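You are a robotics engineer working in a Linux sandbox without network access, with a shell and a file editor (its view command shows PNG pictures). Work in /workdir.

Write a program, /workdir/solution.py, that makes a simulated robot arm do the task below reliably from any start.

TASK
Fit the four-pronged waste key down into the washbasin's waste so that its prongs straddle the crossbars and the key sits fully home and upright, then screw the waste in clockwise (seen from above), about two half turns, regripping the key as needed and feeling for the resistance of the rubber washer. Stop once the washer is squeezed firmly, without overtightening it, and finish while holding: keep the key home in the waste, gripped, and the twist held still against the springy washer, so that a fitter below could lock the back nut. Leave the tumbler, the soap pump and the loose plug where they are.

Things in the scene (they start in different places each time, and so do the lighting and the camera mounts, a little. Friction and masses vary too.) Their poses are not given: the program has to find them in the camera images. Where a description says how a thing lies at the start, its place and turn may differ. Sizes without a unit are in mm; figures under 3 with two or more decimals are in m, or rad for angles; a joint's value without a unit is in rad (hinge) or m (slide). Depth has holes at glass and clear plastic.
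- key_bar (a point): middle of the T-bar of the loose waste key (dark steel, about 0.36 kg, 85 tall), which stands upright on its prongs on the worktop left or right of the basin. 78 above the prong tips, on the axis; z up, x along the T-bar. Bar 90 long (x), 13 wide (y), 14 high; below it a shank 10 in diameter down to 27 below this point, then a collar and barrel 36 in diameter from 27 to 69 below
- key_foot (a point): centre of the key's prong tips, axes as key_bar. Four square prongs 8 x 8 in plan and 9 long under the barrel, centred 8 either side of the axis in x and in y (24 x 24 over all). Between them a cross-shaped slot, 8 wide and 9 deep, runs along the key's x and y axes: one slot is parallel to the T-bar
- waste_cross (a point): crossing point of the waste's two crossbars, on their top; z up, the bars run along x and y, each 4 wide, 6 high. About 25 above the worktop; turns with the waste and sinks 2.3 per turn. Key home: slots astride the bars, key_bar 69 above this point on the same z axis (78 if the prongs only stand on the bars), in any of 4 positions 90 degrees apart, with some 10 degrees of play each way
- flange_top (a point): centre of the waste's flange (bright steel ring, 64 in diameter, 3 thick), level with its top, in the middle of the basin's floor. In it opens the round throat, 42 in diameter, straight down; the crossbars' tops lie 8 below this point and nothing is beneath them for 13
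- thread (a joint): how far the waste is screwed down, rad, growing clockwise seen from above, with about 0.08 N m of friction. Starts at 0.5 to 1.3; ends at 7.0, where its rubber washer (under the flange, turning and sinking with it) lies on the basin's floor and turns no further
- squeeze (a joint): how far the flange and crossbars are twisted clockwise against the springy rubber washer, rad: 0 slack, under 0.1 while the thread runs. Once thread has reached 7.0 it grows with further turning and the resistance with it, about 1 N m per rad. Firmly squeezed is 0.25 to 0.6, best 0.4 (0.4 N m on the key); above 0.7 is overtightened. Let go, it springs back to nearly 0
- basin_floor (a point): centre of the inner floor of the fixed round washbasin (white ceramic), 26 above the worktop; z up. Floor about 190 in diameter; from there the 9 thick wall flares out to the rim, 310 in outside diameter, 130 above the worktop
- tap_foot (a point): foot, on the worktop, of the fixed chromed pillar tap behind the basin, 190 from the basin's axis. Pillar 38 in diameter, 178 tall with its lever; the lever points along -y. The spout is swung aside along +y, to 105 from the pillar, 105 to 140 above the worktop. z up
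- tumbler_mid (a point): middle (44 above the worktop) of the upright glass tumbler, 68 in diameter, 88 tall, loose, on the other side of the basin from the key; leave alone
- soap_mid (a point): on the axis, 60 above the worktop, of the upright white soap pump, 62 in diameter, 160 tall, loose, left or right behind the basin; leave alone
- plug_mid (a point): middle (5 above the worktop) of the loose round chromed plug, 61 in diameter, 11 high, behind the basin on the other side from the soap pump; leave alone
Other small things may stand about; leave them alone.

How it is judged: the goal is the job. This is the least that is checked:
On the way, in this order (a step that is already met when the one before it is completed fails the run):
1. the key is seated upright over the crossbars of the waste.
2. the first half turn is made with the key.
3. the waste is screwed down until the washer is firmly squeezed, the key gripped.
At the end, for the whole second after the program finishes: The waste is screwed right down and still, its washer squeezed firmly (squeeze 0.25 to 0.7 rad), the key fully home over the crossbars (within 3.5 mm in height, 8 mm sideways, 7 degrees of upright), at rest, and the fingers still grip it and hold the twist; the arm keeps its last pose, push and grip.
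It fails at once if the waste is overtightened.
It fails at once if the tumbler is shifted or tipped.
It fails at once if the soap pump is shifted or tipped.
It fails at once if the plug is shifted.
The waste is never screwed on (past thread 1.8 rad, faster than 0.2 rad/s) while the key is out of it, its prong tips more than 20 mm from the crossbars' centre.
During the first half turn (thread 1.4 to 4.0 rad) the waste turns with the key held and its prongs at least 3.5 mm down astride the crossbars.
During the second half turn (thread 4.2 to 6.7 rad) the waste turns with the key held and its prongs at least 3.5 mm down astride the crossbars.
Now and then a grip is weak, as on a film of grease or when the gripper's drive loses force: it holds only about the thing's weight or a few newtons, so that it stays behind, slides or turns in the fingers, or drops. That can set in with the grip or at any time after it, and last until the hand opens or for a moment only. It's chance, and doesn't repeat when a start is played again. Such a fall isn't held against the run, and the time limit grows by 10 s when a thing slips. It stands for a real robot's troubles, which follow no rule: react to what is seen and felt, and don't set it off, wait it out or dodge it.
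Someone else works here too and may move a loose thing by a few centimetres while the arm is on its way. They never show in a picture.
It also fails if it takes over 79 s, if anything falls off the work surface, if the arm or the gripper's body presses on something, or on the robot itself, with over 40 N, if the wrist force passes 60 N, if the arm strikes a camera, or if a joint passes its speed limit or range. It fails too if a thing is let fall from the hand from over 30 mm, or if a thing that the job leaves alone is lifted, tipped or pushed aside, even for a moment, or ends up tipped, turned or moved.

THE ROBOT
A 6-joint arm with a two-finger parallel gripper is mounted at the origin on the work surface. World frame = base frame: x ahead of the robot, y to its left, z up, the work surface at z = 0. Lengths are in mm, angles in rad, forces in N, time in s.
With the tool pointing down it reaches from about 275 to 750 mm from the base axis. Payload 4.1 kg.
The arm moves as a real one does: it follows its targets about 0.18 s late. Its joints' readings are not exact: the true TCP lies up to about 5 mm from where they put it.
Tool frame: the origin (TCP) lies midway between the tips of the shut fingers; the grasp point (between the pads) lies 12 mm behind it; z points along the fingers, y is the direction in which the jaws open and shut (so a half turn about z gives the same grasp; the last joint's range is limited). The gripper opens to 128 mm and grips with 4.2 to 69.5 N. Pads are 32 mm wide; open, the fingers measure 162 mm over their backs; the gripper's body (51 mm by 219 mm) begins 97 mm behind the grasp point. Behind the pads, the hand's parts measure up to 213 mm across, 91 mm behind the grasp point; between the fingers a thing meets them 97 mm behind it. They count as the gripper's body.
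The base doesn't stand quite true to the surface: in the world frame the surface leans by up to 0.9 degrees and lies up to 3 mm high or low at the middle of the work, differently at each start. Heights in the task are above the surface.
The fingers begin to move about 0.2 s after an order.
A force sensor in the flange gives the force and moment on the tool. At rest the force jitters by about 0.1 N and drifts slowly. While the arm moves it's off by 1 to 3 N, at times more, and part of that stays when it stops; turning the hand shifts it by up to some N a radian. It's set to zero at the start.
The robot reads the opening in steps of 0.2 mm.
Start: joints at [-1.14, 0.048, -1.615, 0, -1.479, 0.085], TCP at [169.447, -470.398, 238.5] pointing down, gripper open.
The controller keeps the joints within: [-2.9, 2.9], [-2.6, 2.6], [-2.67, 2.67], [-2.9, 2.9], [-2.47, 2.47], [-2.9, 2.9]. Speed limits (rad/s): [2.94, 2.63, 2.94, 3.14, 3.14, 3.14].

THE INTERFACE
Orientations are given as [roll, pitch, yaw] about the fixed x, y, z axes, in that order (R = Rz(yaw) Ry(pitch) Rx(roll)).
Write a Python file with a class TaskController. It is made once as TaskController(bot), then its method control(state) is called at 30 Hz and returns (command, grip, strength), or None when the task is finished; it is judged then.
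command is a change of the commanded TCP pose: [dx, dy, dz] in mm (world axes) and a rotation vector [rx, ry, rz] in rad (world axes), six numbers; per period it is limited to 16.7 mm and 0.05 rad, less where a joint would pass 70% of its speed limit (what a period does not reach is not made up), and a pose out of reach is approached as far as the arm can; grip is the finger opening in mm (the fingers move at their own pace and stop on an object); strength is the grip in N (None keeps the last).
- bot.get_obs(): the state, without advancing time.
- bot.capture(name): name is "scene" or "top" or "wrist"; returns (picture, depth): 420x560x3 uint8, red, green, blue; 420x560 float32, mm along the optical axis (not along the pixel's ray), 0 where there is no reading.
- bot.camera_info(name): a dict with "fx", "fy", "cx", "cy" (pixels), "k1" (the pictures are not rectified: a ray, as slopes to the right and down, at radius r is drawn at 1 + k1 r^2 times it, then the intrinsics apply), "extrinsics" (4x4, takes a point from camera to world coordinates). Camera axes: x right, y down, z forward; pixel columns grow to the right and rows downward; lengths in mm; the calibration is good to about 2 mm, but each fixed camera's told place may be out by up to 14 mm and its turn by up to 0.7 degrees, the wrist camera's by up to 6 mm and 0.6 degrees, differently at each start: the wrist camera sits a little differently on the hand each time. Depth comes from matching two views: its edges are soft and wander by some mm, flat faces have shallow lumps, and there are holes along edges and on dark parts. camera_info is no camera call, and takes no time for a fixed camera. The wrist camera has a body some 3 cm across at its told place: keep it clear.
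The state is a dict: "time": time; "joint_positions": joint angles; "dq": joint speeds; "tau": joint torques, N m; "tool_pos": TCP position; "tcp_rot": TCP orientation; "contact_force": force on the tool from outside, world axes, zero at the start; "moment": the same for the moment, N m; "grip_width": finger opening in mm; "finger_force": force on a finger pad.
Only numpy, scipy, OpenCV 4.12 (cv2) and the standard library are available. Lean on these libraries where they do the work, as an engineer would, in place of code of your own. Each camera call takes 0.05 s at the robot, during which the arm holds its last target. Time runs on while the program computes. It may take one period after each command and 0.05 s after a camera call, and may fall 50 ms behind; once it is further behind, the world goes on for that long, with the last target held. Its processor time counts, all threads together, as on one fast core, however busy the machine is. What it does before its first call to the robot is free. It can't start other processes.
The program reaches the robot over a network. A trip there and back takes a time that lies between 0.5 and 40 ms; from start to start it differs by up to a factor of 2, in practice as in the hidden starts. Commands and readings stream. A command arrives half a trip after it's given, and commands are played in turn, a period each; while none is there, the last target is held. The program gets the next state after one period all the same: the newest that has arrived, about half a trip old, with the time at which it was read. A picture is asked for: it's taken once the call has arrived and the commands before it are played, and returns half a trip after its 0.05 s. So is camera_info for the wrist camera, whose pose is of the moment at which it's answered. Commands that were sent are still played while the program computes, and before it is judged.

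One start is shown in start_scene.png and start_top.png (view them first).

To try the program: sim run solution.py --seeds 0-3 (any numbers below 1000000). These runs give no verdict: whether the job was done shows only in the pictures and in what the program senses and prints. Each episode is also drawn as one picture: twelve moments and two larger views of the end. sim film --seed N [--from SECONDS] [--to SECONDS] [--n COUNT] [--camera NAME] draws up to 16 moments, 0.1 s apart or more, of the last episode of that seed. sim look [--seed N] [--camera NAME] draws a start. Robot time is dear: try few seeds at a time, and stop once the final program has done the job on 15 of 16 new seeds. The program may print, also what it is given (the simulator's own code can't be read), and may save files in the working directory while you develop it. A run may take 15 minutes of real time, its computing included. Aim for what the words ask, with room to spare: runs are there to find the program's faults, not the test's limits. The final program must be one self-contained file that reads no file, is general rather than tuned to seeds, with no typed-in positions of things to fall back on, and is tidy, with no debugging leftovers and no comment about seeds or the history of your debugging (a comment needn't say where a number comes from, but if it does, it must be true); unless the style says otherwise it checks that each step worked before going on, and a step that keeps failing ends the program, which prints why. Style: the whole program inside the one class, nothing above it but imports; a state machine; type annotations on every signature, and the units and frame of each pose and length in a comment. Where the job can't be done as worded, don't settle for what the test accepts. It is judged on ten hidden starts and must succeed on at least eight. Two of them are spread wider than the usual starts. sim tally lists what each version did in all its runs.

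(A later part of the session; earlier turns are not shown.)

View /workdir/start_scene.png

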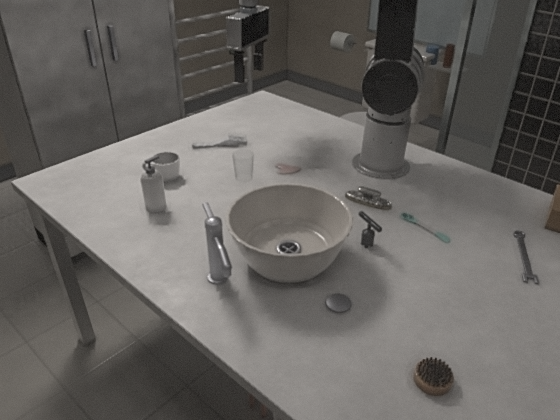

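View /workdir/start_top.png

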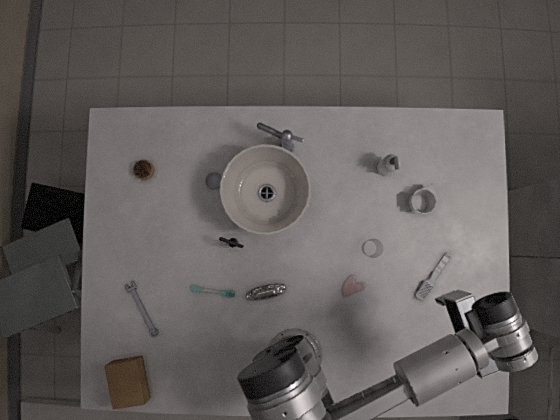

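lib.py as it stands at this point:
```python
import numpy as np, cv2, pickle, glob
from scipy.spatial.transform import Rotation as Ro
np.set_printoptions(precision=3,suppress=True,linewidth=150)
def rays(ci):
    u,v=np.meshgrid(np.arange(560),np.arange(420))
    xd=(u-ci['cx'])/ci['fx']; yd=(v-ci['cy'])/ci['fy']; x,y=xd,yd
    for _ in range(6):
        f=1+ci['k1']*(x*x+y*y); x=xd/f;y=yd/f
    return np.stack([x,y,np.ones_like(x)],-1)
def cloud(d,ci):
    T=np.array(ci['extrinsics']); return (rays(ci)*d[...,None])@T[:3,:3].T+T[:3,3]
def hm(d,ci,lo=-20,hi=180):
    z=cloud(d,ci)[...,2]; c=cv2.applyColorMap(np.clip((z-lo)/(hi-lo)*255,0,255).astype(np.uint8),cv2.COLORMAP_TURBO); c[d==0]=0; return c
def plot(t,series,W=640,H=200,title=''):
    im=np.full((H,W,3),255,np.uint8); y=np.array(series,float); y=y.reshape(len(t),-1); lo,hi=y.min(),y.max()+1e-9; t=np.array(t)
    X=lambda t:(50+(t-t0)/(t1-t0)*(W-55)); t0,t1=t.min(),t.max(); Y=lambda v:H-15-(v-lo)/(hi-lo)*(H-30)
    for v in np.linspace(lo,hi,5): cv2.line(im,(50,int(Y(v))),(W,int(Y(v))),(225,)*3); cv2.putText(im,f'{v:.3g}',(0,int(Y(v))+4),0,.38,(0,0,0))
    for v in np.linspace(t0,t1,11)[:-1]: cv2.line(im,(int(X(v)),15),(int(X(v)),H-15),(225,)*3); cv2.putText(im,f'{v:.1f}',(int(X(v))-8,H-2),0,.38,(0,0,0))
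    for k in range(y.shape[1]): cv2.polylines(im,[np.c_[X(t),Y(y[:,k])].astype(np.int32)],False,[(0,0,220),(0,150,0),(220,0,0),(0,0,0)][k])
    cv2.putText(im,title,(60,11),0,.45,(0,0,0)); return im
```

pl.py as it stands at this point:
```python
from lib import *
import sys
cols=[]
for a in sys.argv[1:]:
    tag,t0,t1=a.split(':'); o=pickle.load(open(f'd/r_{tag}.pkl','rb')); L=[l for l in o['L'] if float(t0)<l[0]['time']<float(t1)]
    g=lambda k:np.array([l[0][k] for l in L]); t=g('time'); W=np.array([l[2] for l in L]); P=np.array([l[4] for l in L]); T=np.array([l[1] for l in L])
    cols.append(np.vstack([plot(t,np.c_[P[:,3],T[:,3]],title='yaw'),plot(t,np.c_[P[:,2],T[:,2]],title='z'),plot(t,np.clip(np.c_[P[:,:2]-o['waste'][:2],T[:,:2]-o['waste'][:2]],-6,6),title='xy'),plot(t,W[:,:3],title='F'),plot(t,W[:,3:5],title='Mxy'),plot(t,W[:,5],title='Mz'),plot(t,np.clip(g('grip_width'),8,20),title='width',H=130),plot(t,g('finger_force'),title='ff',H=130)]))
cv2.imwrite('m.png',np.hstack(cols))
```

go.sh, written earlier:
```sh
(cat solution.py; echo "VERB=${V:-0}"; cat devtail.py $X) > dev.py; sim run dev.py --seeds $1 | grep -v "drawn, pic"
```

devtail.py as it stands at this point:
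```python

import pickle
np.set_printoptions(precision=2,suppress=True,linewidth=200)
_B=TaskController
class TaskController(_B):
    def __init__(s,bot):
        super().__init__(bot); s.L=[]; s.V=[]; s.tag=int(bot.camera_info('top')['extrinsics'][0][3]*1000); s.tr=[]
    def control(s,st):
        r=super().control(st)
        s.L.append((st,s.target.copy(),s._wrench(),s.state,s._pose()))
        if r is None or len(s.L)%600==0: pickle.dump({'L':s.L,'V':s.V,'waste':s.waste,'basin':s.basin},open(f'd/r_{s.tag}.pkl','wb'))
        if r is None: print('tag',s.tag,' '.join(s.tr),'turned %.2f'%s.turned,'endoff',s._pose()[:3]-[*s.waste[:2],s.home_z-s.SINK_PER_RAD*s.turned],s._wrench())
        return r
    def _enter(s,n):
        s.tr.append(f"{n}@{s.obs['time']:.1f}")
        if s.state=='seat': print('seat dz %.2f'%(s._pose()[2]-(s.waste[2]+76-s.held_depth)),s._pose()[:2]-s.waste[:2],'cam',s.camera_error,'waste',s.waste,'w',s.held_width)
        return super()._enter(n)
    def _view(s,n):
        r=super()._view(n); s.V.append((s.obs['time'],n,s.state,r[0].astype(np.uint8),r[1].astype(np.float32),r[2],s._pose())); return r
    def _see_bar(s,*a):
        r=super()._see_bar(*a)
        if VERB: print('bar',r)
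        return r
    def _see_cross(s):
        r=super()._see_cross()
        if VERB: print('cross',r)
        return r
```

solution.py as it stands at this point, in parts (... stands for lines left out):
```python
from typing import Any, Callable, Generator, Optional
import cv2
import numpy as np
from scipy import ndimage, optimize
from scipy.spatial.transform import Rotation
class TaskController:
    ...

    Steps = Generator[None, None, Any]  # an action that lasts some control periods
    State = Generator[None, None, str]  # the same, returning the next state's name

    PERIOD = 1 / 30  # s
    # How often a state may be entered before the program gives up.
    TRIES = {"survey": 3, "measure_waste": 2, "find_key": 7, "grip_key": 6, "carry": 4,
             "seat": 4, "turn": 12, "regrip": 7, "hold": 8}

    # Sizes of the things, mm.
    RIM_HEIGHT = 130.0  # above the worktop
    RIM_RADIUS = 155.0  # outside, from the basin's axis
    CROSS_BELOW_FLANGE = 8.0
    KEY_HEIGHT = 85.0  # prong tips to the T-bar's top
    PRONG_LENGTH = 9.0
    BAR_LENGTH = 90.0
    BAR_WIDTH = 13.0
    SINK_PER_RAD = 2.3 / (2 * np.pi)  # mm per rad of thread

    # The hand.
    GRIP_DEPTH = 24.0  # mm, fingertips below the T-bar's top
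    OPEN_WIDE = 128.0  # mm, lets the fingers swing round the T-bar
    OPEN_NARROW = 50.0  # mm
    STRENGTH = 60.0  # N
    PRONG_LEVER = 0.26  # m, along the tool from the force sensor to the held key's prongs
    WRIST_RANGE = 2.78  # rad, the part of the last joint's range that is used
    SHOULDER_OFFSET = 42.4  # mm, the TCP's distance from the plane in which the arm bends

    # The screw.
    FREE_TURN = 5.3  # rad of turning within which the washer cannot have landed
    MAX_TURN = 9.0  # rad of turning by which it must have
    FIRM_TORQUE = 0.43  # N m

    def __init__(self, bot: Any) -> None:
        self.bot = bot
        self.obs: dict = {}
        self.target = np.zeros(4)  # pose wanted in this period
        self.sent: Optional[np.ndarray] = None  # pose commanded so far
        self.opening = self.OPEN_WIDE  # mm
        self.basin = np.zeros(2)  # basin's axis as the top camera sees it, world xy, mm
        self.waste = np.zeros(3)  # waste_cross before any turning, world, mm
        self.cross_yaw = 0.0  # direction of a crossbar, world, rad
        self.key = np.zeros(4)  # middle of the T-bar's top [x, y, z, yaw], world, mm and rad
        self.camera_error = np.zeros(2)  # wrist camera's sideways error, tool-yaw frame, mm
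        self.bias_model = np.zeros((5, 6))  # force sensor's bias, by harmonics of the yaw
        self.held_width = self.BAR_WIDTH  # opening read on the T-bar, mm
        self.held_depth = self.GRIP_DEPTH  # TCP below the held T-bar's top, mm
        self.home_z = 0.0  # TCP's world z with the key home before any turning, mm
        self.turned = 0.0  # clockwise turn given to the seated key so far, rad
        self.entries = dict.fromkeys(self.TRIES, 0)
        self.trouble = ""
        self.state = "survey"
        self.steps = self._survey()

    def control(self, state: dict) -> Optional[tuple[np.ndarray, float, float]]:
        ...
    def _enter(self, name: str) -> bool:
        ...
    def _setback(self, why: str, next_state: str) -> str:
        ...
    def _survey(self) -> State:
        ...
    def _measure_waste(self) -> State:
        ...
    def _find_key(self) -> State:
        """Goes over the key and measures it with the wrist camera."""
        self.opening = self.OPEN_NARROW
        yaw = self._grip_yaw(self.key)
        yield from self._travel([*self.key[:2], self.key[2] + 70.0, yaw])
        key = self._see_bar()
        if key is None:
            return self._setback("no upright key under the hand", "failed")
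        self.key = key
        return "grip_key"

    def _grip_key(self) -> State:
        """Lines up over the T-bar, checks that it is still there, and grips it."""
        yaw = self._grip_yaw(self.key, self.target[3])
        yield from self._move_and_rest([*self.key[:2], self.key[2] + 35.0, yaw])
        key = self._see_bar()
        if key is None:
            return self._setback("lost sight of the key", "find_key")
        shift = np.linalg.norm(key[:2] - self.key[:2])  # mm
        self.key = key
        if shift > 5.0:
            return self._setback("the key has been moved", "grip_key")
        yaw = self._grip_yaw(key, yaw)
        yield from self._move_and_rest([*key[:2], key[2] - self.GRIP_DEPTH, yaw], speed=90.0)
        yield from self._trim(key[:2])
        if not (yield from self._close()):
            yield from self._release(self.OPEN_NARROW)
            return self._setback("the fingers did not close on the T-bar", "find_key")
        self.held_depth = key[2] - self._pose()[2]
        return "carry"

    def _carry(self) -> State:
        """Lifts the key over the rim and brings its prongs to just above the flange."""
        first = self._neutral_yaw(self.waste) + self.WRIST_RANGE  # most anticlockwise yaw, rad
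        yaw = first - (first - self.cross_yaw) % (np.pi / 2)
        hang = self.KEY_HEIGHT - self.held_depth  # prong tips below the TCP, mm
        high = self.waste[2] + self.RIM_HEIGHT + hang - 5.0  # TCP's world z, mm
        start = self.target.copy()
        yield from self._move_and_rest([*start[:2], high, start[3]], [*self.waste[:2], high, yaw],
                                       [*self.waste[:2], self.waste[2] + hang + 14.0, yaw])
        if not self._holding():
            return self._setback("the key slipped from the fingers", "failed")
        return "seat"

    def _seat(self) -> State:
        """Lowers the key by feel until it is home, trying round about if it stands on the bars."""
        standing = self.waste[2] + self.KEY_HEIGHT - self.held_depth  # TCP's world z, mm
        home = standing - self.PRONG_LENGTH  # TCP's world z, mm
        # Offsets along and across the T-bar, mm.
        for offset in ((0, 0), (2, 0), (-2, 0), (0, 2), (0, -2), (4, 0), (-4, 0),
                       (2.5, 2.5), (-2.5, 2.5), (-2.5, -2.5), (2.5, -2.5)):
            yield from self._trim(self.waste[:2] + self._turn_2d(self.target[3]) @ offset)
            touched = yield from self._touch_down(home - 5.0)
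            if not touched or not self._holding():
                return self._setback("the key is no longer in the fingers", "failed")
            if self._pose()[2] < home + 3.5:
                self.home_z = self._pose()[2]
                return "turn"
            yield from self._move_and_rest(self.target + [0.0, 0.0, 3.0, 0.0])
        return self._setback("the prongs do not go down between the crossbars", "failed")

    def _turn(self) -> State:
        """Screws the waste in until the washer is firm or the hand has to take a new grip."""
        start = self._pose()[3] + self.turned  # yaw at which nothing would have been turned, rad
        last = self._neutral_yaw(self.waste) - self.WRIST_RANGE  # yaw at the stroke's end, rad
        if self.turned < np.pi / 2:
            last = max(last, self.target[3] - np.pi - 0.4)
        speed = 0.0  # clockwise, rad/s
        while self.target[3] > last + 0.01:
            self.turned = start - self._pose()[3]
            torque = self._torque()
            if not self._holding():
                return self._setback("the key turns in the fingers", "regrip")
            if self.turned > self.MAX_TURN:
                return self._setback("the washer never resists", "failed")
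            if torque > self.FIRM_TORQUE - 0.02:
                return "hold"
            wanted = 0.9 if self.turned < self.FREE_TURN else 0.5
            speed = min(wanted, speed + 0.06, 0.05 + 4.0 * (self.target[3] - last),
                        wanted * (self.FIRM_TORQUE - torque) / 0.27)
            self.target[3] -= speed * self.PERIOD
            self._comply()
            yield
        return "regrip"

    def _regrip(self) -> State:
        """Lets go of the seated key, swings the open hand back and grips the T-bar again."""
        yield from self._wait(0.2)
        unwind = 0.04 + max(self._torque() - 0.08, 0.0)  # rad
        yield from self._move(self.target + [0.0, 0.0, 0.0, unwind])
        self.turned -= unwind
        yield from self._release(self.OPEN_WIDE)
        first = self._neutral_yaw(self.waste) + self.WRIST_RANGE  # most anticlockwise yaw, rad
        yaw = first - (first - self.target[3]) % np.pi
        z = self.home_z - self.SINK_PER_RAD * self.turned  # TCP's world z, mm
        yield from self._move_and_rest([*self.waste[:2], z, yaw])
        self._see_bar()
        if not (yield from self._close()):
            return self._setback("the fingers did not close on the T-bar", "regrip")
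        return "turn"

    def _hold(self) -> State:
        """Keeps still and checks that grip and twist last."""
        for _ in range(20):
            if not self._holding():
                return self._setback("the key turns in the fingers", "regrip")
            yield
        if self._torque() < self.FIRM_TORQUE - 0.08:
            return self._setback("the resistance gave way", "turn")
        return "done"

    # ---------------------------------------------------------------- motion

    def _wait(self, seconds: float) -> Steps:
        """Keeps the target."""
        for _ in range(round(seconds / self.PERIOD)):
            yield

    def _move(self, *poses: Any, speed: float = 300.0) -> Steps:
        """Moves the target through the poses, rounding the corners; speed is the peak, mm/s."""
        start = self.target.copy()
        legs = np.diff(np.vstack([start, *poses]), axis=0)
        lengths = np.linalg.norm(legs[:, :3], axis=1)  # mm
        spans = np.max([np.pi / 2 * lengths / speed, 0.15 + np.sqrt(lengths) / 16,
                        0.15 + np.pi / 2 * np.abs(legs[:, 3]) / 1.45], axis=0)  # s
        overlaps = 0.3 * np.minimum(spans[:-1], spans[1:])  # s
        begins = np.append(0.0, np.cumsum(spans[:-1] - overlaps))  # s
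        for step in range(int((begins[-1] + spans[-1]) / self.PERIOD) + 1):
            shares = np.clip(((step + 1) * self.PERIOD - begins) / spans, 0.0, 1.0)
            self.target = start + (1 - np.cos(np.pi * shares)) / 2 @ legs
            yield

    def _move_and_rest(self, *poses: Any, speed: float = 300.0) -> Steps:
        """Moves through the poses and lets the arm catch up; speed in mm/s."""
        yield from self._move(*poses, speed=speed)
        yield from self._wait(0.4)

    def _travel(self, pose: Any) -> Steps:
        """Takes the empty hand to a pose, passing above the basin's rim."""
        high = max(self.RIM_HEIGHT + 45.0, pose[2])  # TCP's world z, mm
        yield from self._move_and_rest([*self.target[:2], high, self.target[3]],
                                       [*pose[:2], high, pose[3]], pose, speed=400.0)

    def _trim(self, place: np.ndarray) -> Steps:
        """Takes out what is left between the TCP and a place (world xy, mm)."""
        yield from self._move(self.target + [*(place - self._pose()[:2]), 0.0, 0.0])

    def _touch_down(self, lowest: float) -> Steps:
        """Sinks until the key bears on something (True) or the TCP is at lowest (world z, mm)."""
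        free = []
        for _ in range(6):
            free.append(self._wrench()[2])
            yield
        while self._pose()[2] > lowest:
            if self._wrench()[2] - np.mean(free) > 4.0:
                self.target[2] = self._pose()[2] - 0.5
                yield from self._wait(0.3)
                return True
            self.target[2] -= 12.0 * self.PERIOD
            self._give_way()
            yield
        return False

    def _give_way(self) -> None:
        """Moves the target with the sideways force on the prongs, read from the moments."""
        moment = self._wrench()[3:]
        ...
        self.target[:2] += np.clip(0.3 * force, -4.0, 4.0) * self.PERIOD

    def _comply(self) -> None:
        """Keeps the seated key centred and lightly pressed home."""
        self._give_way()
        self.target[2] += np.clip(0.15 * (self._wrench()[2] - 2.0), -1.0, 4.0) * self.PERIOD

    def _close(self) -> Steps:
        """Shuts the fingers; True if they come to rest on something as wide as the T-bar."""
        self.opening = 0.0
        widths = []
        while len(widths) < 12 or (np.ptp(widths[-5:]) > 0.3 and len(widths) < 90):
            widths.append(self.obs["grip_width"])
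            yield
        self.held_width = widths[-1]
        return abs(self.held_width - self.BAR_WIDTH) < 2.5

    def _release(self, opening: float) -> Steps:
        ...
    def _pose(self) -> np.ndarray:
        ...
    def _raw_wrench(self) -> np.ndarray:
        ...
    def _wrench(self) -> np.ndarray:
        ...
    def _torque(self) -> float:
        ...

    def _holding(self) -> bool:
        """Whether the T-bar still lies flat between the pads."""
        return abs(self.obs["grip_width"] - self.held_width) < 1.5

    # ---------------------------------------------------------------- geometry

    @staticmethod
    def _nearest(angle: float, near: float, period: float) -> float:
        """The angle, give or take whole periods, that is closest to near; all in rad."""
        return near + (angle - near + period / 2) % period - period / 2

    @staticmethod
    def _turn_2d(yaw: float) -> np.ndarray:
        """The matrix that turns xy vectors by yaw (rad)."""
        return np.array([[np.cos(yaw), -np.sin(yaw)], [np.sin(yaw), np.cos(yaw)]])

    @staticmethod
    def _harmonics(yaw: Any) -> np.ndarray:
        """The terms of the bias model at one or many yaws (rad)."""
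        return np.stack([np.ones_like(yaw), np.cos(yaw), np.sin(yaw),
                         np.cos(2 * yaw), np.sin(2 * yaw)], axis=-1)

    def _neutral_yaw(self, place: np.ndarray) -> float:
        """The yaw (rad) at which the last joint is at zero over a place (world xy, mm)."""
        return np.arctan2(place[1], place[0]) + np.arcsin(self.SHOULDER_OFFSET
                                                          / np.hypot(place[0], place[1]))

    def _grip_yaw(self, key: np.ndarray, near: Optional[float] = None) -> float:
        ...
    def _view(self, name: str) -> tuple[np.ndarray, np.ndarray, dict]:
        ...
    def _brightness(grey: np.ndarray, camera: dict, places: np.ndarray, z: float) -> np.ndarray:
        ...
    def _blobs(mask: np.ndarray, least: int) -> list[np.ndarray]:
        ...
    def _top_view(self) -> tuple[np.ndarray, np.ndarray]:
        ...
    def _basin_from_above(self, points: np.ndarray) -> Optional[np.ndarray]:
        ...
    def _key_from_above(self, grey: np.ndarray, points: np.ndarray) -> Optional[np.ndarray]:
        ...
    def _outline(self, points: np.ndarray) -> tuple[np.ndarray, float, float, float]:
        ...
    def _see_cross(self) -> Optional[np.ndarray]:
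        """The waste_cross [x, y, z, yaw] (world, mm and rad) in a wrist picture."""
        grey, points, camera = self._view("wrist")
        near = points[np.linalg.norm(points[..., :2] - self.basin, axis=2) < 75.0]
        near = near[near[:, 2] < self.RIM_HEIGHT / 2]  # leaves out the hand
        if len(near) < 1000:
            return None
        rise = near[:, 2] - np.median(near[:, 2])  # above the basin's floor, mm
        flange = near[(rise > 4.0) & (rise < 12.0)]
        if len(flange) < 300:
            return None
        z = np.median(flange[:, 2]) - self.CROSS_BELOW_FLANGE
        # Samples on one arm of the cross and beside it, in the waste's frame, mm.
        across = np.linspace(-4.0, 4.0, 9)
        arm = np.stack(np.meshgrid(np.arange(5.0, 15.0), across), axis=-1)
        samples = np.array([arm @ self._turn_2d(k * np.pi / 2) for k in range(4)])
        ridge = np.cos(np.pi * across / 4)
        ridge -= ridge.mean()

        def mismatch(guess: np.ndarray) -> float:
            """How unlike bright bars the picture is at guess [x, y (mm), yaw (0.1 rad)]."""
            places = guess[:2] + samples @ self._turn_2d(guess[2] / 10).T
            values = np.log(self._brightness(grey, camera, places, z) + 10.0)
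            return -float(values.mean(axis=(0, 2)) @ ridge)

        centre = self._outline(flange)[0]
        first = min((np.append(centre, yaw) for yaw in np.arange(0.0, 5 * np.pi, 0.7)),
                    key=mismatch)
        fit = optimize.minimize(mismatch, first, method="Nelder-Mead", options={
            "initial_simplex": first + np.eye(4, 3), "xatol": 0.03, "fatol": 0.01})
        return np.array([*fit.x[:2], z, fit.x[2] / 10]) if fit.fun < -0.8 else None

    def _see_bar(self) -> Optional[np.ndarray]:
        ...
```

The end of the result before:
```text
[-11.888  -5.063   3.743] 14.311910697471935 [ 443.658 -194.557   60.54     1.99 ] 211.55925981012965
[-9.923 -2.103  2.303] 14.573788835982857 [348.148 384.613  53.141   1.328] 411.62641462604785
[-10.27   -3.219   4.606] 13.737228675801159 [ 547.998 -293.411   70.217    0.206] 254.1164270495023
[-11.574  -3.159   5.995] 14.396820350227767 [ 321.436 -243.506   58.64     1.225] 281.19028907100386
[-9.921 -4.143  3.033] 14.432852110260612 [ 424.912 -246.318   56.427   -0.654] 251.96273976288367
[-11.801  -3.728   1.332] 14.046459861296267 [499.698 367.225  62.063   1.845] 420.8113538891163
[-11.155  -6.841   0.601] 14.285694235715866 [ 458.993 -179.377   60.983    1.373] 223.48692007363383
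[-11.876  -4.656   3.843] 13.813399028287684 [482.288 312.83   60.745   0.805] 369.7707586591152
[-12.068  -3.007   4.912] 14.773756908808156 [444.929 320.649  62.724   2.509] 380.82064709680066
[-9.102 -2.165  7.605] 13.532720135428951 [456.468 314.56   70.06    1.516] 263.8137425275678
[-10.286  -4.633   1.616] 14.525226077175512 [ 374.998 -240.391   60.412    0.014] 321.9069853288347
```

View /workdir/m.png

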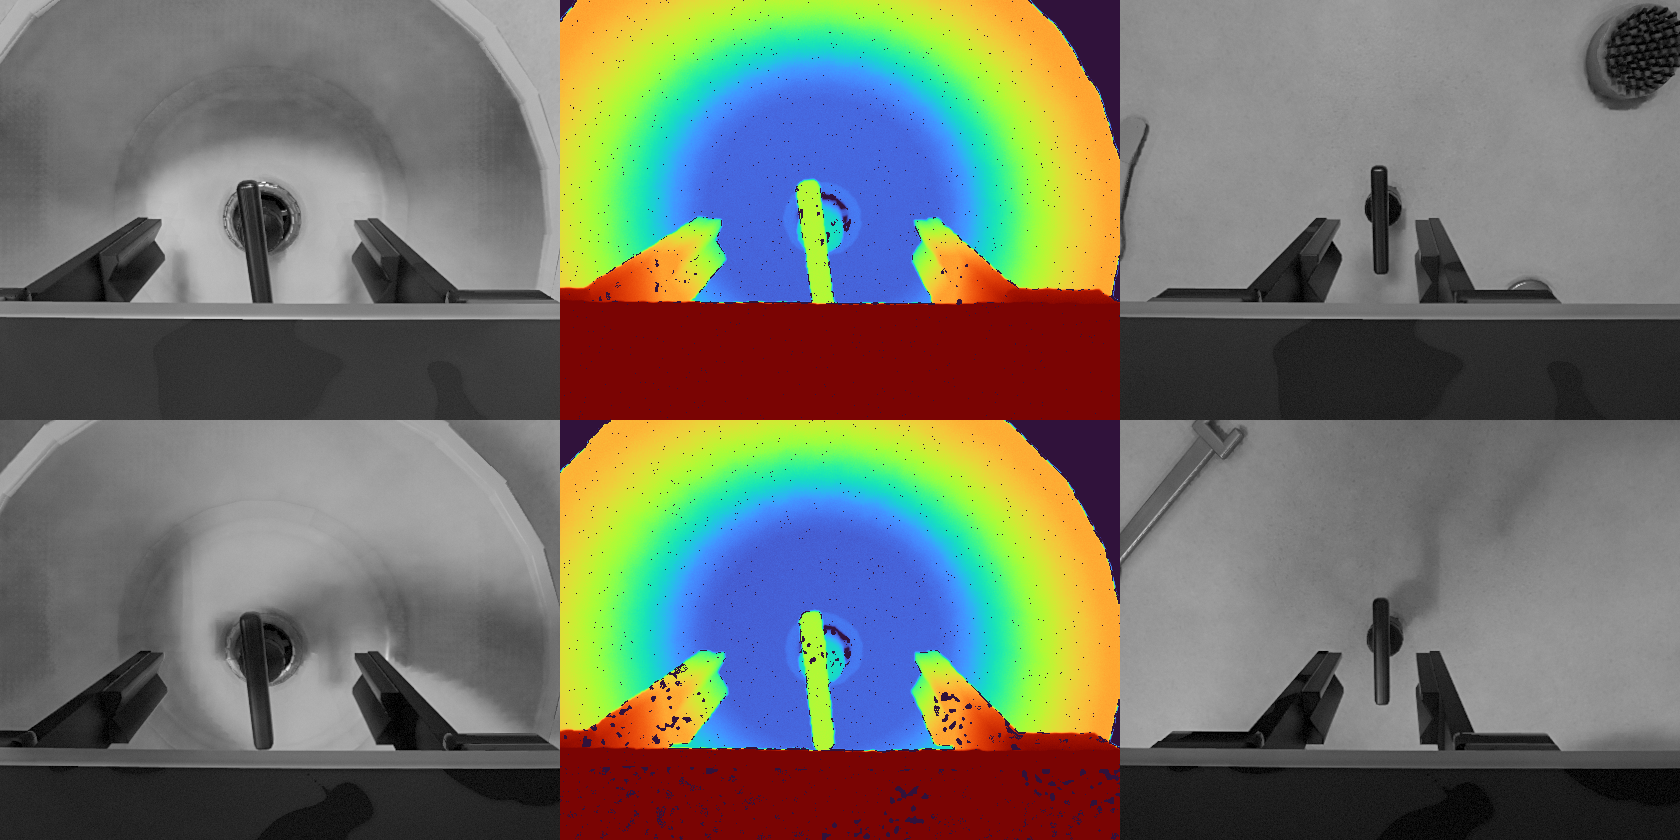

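```bash
cd /workdir; python3 - <<'E'
s=open('solution.py').read()
a=s.index('    def _grip_key('); b=s.index('    # ---------------------------------------------------------------- motion')
s=s[:a]+'''    def _grip_key(self) -> State:
        """Lines up over the T-bar, checks that it is still there, and grips it."""
        yaw = self._grip_yaw(self.key, self.target[3])
        yield from self._move_and_rest([*self.key[:2], self.key[2] + 35.0, yaw])
        key = self._see_bar()
        if key is None:
            return self._setback("lost sight of the key", "find_key")
        shift = np.linalg.norm(key[:2] - self.key[:2])  # mm
        self.key = key
        if shift > 5.0 or abs(self._nearest(key[3], yaw, np.pi) - yaw) > 0.15:
            return self._setback("the key has moved", "grip_key")
        yaw = self._nearest(key[3], yaw, np.pi)
        free = self._wrench()[2]  # N
        descent = self._move_and_rest([*key[:2], key[2] - self.GRIP_DEPTH, yaw], speed=70.0)
        if not (yield from self._as_long_as(lambda: self._wrench()[2] < free + 10.0, descent)):
            self.target[2] = self._pose()[2] + 3.0
            return self._setback("the fingers came down on something", "grip_key")
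        yield from self._trim(key[:2])
        if not (yield from self._close(self.BAR_WIDTH)):
            yield from self._release(self.OPEN_NARROW)
            return self._setback("the fingers did not close firmly on the T-bar", "grip_key")
        self.held_depth = key[2] - self._pose()[2]
        return "lift"

    def _lift(self) -> State:
        """Raises the key a little and checks that it comes along."""
        gripped = self.target.copy()  # pose
        yield from self._move_and_rest(gripped + [0.0, 0.0, 10.0, 0.0])
        bar = self._see_bar_in_hand()
        if self._holding() and bar is not None and abs(self._slide(bar)) < 3.0:
            return "carry"
        if bar is not None:
            yield from self._touch_down(gripped[2])
        yield from self._release(self.OPEN_NARROW)
        return self._setback("the key slides in the fingers", "grip_key")

    def _carry(self) -> State:
        """Takes the key over the rim and brings its prongs to just above the flange."""
        first = self._neutral_yaw(self.waste) + self.WRIST_RANGE  # most anticlockwise yaw, rad
        yaw = first - (first - self.cross_yaw) % (np.pi / 2)
        # The TCP's world z (mm) on the way: these clear rim and flange even if the key slides.
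        low = self._home_top() + self.PRONG_LENGTH + self.CROSS_BELOW_FLANGE
        high = low if self._in_basin(self.target) else self._rim_z() + self.KEY_HEIGHT + 5.0
        way = self._move_and_rest([*self.target[:2], high, self.target[3]],
                                  [*self.waste[:2], high, yaw], [*self.waste[:2], low, yaw])
        kept = yield from self._as_long_as(lambda: self.obs["grip_width"] > 8.0, way)
        bar = self._see_bar_in_hand() if kept else None
        if bar is None:
            self.key[:2] = self._pose()[:2]
            return self._setback("the key dropped from the fingers", "search")
        self.held_depth += self._slide(bar)
        yield from self._move_and_rest([*self.waste[:2], low - self.held_depth + 4.0, yaw])
        return "seat"

    def _seat(self) -> State:
        """Lowers the key by feel until it is home, trying round about if it stands on the bars."""
        # Offsets along and across the T-bar, mm.
        for offset in ((0, 0), (2.5, 0), (-2.5, 0), (0, 2), (0, -2), (5, 0), (-5, 0)):
            yield from self._trim(self.waste[:2] + self._turn_2d(self.target[3]) @ offset)
            yield from self._touch_down(self._home_top() - self.held_depth - 3.0)
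            bar = self._see_bar_in_hand()
            if bar is None:
                break
            firm = self._holding() and abs(self._slide(bar)) < 2.0
            if self._is_home(bar):
                if firm and self.held_depth > self.GRIP_DEPTH - 6.0:
                    return "turn"
                return self._setback("the key has slid in the fingers", "regrip")
            if not firm:
                break
            yield from self._move_and_rest(self.target + [0.0, 0.0, 3.0, 0.0])
        else:
            yield from self._touch_down(self.target[2] - 5.0)
        yield from self._release(self.OPEN_NARROW)
        self.key = np.array([*self.waste[:2], self._home_top() + self.PRONG_LENGTH,
                             self.target[3]])
        return self._setback("the prongs did not go down between the crossbars", "find_key")

    def _turn(self) -> State:
        """Screws the waste in until the washer is firm or the hand has to take a new grip."""
        start = self._pose()[3] + self.turned  # yaw at which nothing would have been turned, rad
        last = self._neutral_yaw(self.waste) - self.WRIST_RANGE  # yaw at the stroke's end, rad
        if self.turned < np.pi / 2:
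            last = max(last, self.target[3] - np.pi - 0.4)
        speed = 0.0  # clockwise, rad/s
        while self.target[3] > last + 0.01:
            self.turned = start - self._pose()[3]
            self.cross_yaw = self._pose()[3] + self.PLAY
            torque = self._torque()
            sunk = self._home_top() - self.held_depth - self._pose()[2]  # mm
            if not self._holding() or abs(sunk) > 4.0:
                return self._setback("the key slips in the fingers", "regrip")
            if self.turned > self.LATEST_FIRM + 2.0:
                return self._setback("the washer never resists", "failed")
            if torque > self.FIRM_TORQUE - 0.02:
                if self.turned < self.FREE_TURN - 1.0:
                    return self._setback("the key binds before the washer can be down", "regrip")
                return "hold"
            wanted = 0.9 if self.turned < self.FREE_TURN else 0.5  # rad/s
            speed = min(wanted, speed + 0.06, 0.05 + 4.0 * (self.target[3] - last),
                        wanted * (self.FIRM_TORQUE - torque) / 0.27)
            self.target[3] -= speed * self.PERIOD
            self._comply()
            yield
        return "regrip"

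    def _regrip(self) -> State:
        """Lets go of the seated key, swings the hand back if need be, and grips again."""
        yield from self._wait(0.2)
        unwind = max(self._torque(), 0.0) / self.WASHER_STIFFNESS  # rad
        yield from self._move(self.target + [0.0, 0.0, 0.0, unwind])
        yield from self._release(self.OPEN_WIDE)
        bar = self._see_bar_in_hand()
        if bar is None or not self._is_home(bar):
            self.key = np.array([*self.waste[:2], self._home_top() + self.PRONG_LENGTH,
                                 self.target[3]])
            return self._setback("the key is no longer home", "find_key")
        yaw = self._nearest(bar[3], self.target[3], np.pi)
        self.turned -= unwind
        neutral = self._neutral_yaw(self.waste)
        short = yaw - (self.LATEST_FIRM - self.turned) < neutral - self.WRIST_RANGE + 0.5
        if short and yaw + np.pi < neutral + self.WRIST_RANGE:
            yaw += np.pi
        self.held_depth = self.GRIP_DEPTH
        yield from self._move([*self.waste[:2], self._home_top() - self.GRIP_DEPTH, yaw])
        if not (yield from self._close(self.BAR_WIDTH)):
            return self._setback("the fingers did not close firmly on the T-bar", "regrip")
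        return "turn"

    def _hold(self) -> State:
        """Keeps still and checks that the key is home and that grip and twist last."""
        yield from self._wait(0.3)
        bar = self._see_bar_in_hand()
        if bar is None or not self._is_home(bar):
            return self._setback("the key does not look home", "regrip")
        if not (yield from self._as_long_as(self._holding, self._wait(0.4))):
            return self._setback("the key slips in the fingers", "regrip")
        if self._torque() < self.FIRM_TORQUE - 0.08:
            return self._setback("the resistance gave way", "turn")
        return "done"

    def _search(self) -> State:
        """Looks for a key that is not where it was."""
        self.opening = self.OPEN_WIDE
        yield from self._travel([*self.key[:2], 260.0, self.target[3]])
        yield from self._wait(1)
        self._view("wrist")
        return "failed"

'''+s[b:]
def rep(a,b):
    global s
    assert a in s,a
    s=s.replace(a,b)
rep('''"hold": 8}''','''"hold": 8, "lift": 5, "search": 3}''')
rep('GRIP_DEPTH = 24.0','GRIP_DEPTH = 20.0')
rep('''    MAX_TURN = 9.0  # rad of turning by which it must have
''','''    LATEST_FIRM = 7.2  # rad of turning by which it should be firm
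    PLAY = 0.17  # rad by which the crossbars trail the key that drives them
    WASHER_STIFFNESS = 1.0  # N m per rad
''')
rep('''    CROSS_BELOW_FLANGE''','''    CROSS_HEIGHT = 25.0  # above the worktop
    CROSS_BELOW_FLANGE''')
rep('''        self.home_z = 0.0  # TCP's world z with the key home before any turning, mm
''','')
rep('"no upright key under the hand", "failed"','"no upright key under the hand", "search"')
rep('''    def _move(self,''','''    @staticmethod
    def _as_long_as(condition: Callable[[], bool], action: Steps) -> Steps:
        """Runs an action; breaks it off and returns False as soon as the condition fails."""
        for _ in action:
            yield
            if not condition():
                return False
        return True

    def _move(self,''')
rep('''    def _close(self) -> Steps:
        """Shuts the fingers; True if they come to rest on something as wide as the T-bar."""''','''    def _close(self, width: float) -> Steps:
        """Shuts the fingers; True if they come to press on something of that width (mm)."""''')
rep("abs(self.held_width - self.BAR_WIDTH) < 2.5","abs(self.held_width - width) < 2.0 and self._holding()")
rep('''        """Whether the T-bar still lies flat between the pads."""
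        return abs(self.obs["grip_width"] - self.held_width) < 1.5
''','''        """Whether the pads still press on the key as they did when they closed."""
        return (abs(self.obs["grip_width"] - self.held_width) < 1.5
                and self.obs["finger_force"] > self.STRENGTH / 3)
''')
rep('''    def _neutral_yaw(''','''    def _rim_z(self) -> float:
        """World z of the basin's rim, mm."""
        return self.waste[2] - self.CROSS_HEIGHT + self.RIM_HEIGHT

    def _in_basin(self, place: np.ndarray) -> bool:
        """Whether a place (world xy, mm) lies within the rim."""
        return bool(np.linalg.norm(place[:2] - self.waste[:2]) < self.RIM_RADIUS)

    def _home_top(self) -> float:
        """World z (mm) of the T-bar's top with the key home, as far as the waste has sunk."""
        return (self.waste[2] - self.SINK_PER_RAD * self.turned
                + self.KEY_HEIGHT - self.PRONG_LENGTH)

    def _is_home(self, bar: np.ndarray) -> bool:
        """Whether a T-bar's top [x, y, z, yaw] (world, mm and rad) is at the height of home."""
        return bool(abs(bar[2] - self._home_top()) < 3.0)

    def _slide(self, bar: np.ndarray) -> float:
        """How far (mm) a T-bar [x, y, z, yaw] (world, mm and rad) has slid up the fingers."""
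        return bar[2] - self._pose()[2] - self.held_depth

    def _neutral_yaw(''')
s+='''
    def _see_bar_in_hand(self) -> Optional[np.ndarray]:
        """The T-bar's top [x, y, z, yaw] (world, mm and rad) between the fingers, open or shut.

        Its ends are not both in view, so only z and yaw are measured; x and y are the TCP's.
        """
        pose = self._pose()
        points = self._view("wrist")[1]
        points = points[np.abs(points[..., 2] - pose[2] - self.GRIP_DEPTH) < self.GRIP_DEPTH + 2.0]
        along, across = np.abs((points[:, :2] - pose[:2]) @ self._turn_2d(pose[3])).T
        if self.obs["grip_width"] > self.BAR_LENGTH:
            bar = points[np.hypot(along, across) < 36.0]
        else:
            bar = points[(along > 20.0) & (along < 40.0) & (across < 5.0)]
        if len(bar) < 60:
            return None
        bar = bar[bar[:, 2] > np.percentile(bar[:, 2], 75) - 4.0]
        return np.array([*pose[:2], np.percentile(bar[:, 2], 60), self._outline(bar)[1]])
'''
open('solution.py','w').write(s)
d=open('devtail.py').read()
d=d.replace("s.home_z-s.SINK_PER_RAD*s.turned","s._home_top()-s.held_depth")
d+='''    def _see_bar_in_hand(s):
        r=super()._see_bar_in_hand()
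        s.tr.append('[none]' if r is None else '[sl %.1f h %.1f y %.2f]'%(s._slide(r),r[2]-s._home_top(),s._nearest(r[3]-s._pose()[3],0,np.pi)))
        return r
'''
open('devtail.py','w').write(d)
E
cat > inj_drop.py <<'E'
_C=TaskController
class TaskController(_C):
    def control(s,st):
        r=super().control(st)
        if r is None: return r
        if s.state=='carry' and s.entries['carry']==1:
            d=np.linalg.norm(s._pose()[:2]-s.waste[:2]); z=s._pose()[2]
            mode=s.tag%4
            if [z>120,d<110,d<20,d<200][mode]: s.go=True
            if getattr(s,'go',0):
                s.n=getattr(s,'n',0)+1
                if s.n==1: print('inject drop',mode,st['time'])
                if s.n<8: return r[0],16,r[2]
        return r
E
X=inj_drop.py sh go.sh 2-6; python3 -c "
from lib import *
import os
ims=[pickle.load(open(f,'rb'))['V'][-1][3] for f in sorted(glob.glob('d/r_*'),key=os.path.getmtime)[-6:]]
cv2.imwrite('m.png',np.vstack([np.hstack(ims[:3]),np.hstack(ims[3:])]))"
```

View /workdir/m.png

```text
seed 2: ran (25.28 s, 0.05 s of it while the program computed)
  peaks (forces smoothed over 0.04 s; joint_speed as a share of its limit): {'wrist_N': 6.13, 'joint_speed': 0.52}; upsets: ['key was moved 19 mm at 13.0 s']
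  printed:
    inject drop 3 20.975
    21.5 s, carry: the key dropped from the fingers
    Giving up in 'search': the key dropped from the fingers.
    tag 401203 measure_waste@0.0 find_key@10.1 grip_key@14.9 lift@18.4 [sl -0.1 h -7.1 y -0.01] carry@19.2 search@21.5 failed@23.9 turned 0.00 endoff [ -57.94 -117.01  181.83] [-0.29  0.31  0.02  0.01  0.    0.  ]
seed 3: ran (29.53 s, 0.05 s of it while the program computed)
  peaks (forces smoothed over 0.04 s; joint_speed as a share of its limit): {'wrist_N': 4.92, 'joint_speed': 0.57}; upsets: ['key was moved 25 mm at 0.9 s']
  printed:
    19.1 s, lift: the key slides in the fingers
    inject drop 1 25.2167
    25.8 s, carry: the key dropped from the fingers
    Giving up in 'search': the key dropped from the fingers.
    tag 394561 measure_waste@0.0 find_key@9.9 grip_key@12.8 lift@16.6 [sl -10.7 h -18.2 y -0.00] grip_key@19.1 lift@22.7 [sl -0.2 h -7.8 y -0.00] carry@23.5 search@25.8 failed@28.1 turned 0.00 endoff [  0.28  -3.78 180.01] [ 0.11 -0.29 -0.36 -0.01  0.   -0.  ]
seed 4: ran (23.08 s)
  peaks (forces smoothed over 0.04 s; joint_speed as a share of its limit): {'wrist_N': 5.66, 'joint_speed': 0.49}
  printed:
    inject drop 1 18.7417
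    19.3 s, carry: the key dropped from the fingers
    Giving up in 'search': the key dropped from the fingers.
    tag 402901 measure_waste@0.0 find_key@10.2 grip_key@12.9 lift@16.5 [sl -0.4 h -3.2 y -0.00] carry@17.3 search@19.3 failed@21.7 turned 0.00 endoff [ -0.02  -1.39 181.49] [ 0.18  0.11  0.26  0.   -0.01  0.  ]
seed 5: ran (28.43 s, 0.1 s of it while the program computed)
  peaks (forces smoothed over 0.04 s; joint_speed as a share of its limit): {'wrist_N': 14.52, 'joint_speed': 0.51}
  printed:
    19.1 s, lift: the key slides in the fingers
    inject drop 0 24.025
    24.6 s, carry: the key dropped from the fingers
    Giving up in 'search': the key dropped from the fingers.
    tag 401328 measure_waste@0.0 find_key@10.1 grip_key@13.1 lift@16.7 [sl -4.4 h -3.7 y -0.02] grip_key@19.1 lift@22.6 [sl 0.1 h 1.0 y -0.01] carry@23.4 search@24.6 failed@27.0 turned 0.00 endoff [-81.98 397.48 184.97] [-0.1  -0.39 -0.34  0.   -0.02  0.01]
seed 6: ran (23.72 s)
  peaks (forces smoothed over 0.04 s; joint_speed as a share of its limit): {'wrist_N': 4.78, 'joint_speed': 0.57}
  printed:
    inject drop 2 19.275
    19.8 s, carry: the key dropped from the fingers
    Giving up in 'search': the key dropped from the fingers.
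    tag 440770 measure_waste@0.0 find_key@10.3 grip_key@13.0 lift@16.5 [sl -0.2 h -2.8 y 0.00] carry@17.2 search@19.8 failed@22.3 turned 0.00 endoff [ -0.04  -0.18 172.94] [ 0.44  0.17 -0.01 -0.01 -0.   -0.01]
5 run
```

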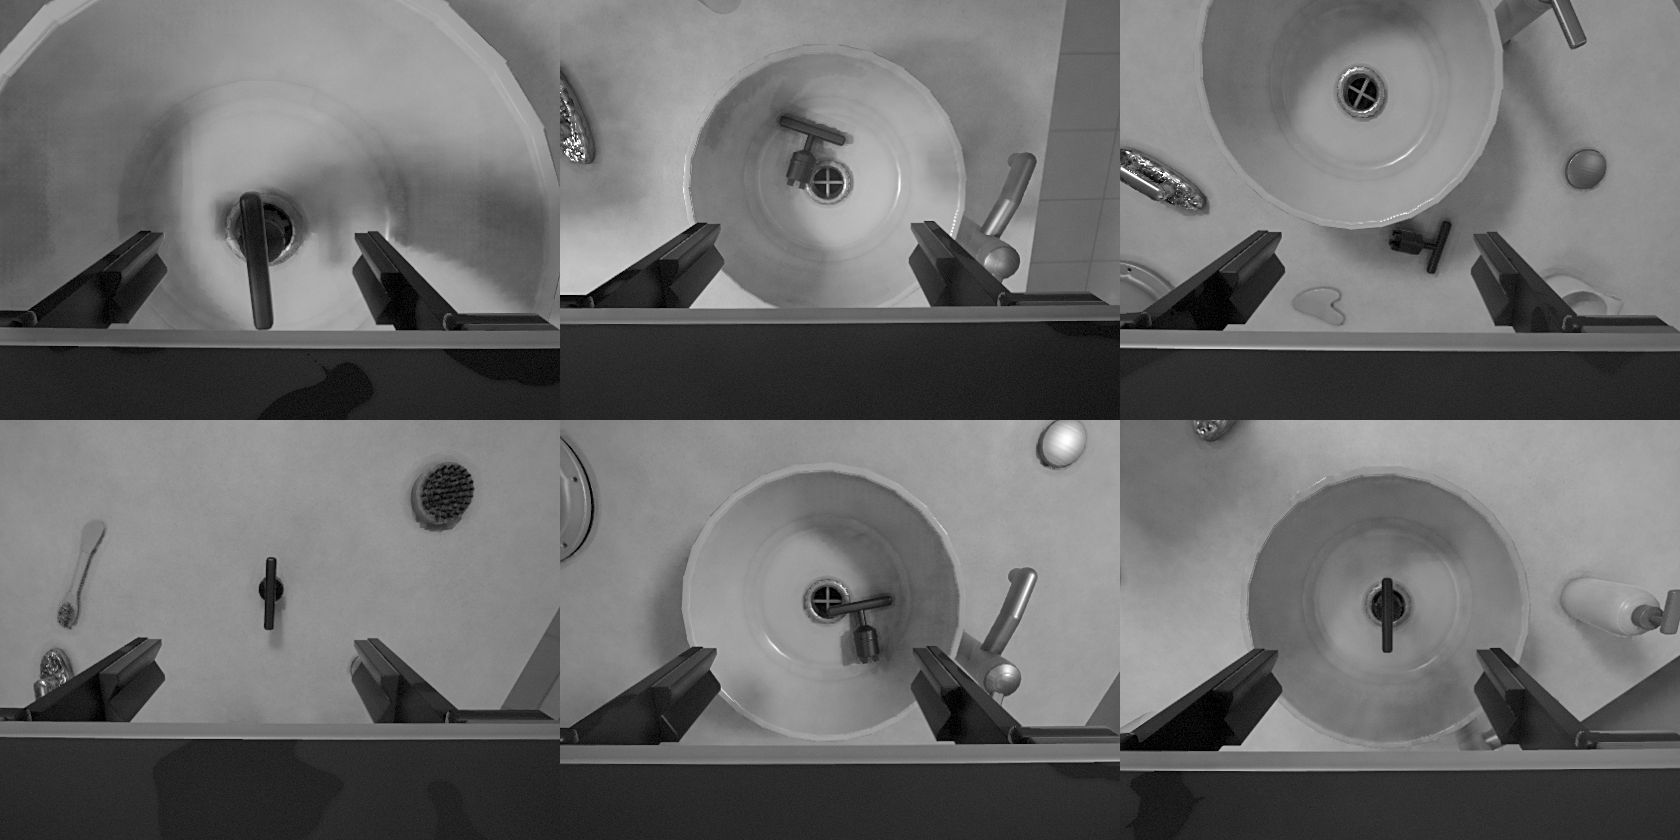

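```bash
cd /workdir; python3 pl.py 394561:15.5:24.5 401328:15.5:24.5; mkdir -p keep; cp d/r_{401203,394561,402901,401328,440770}.pkl keep/
```

View /workdir/m.png

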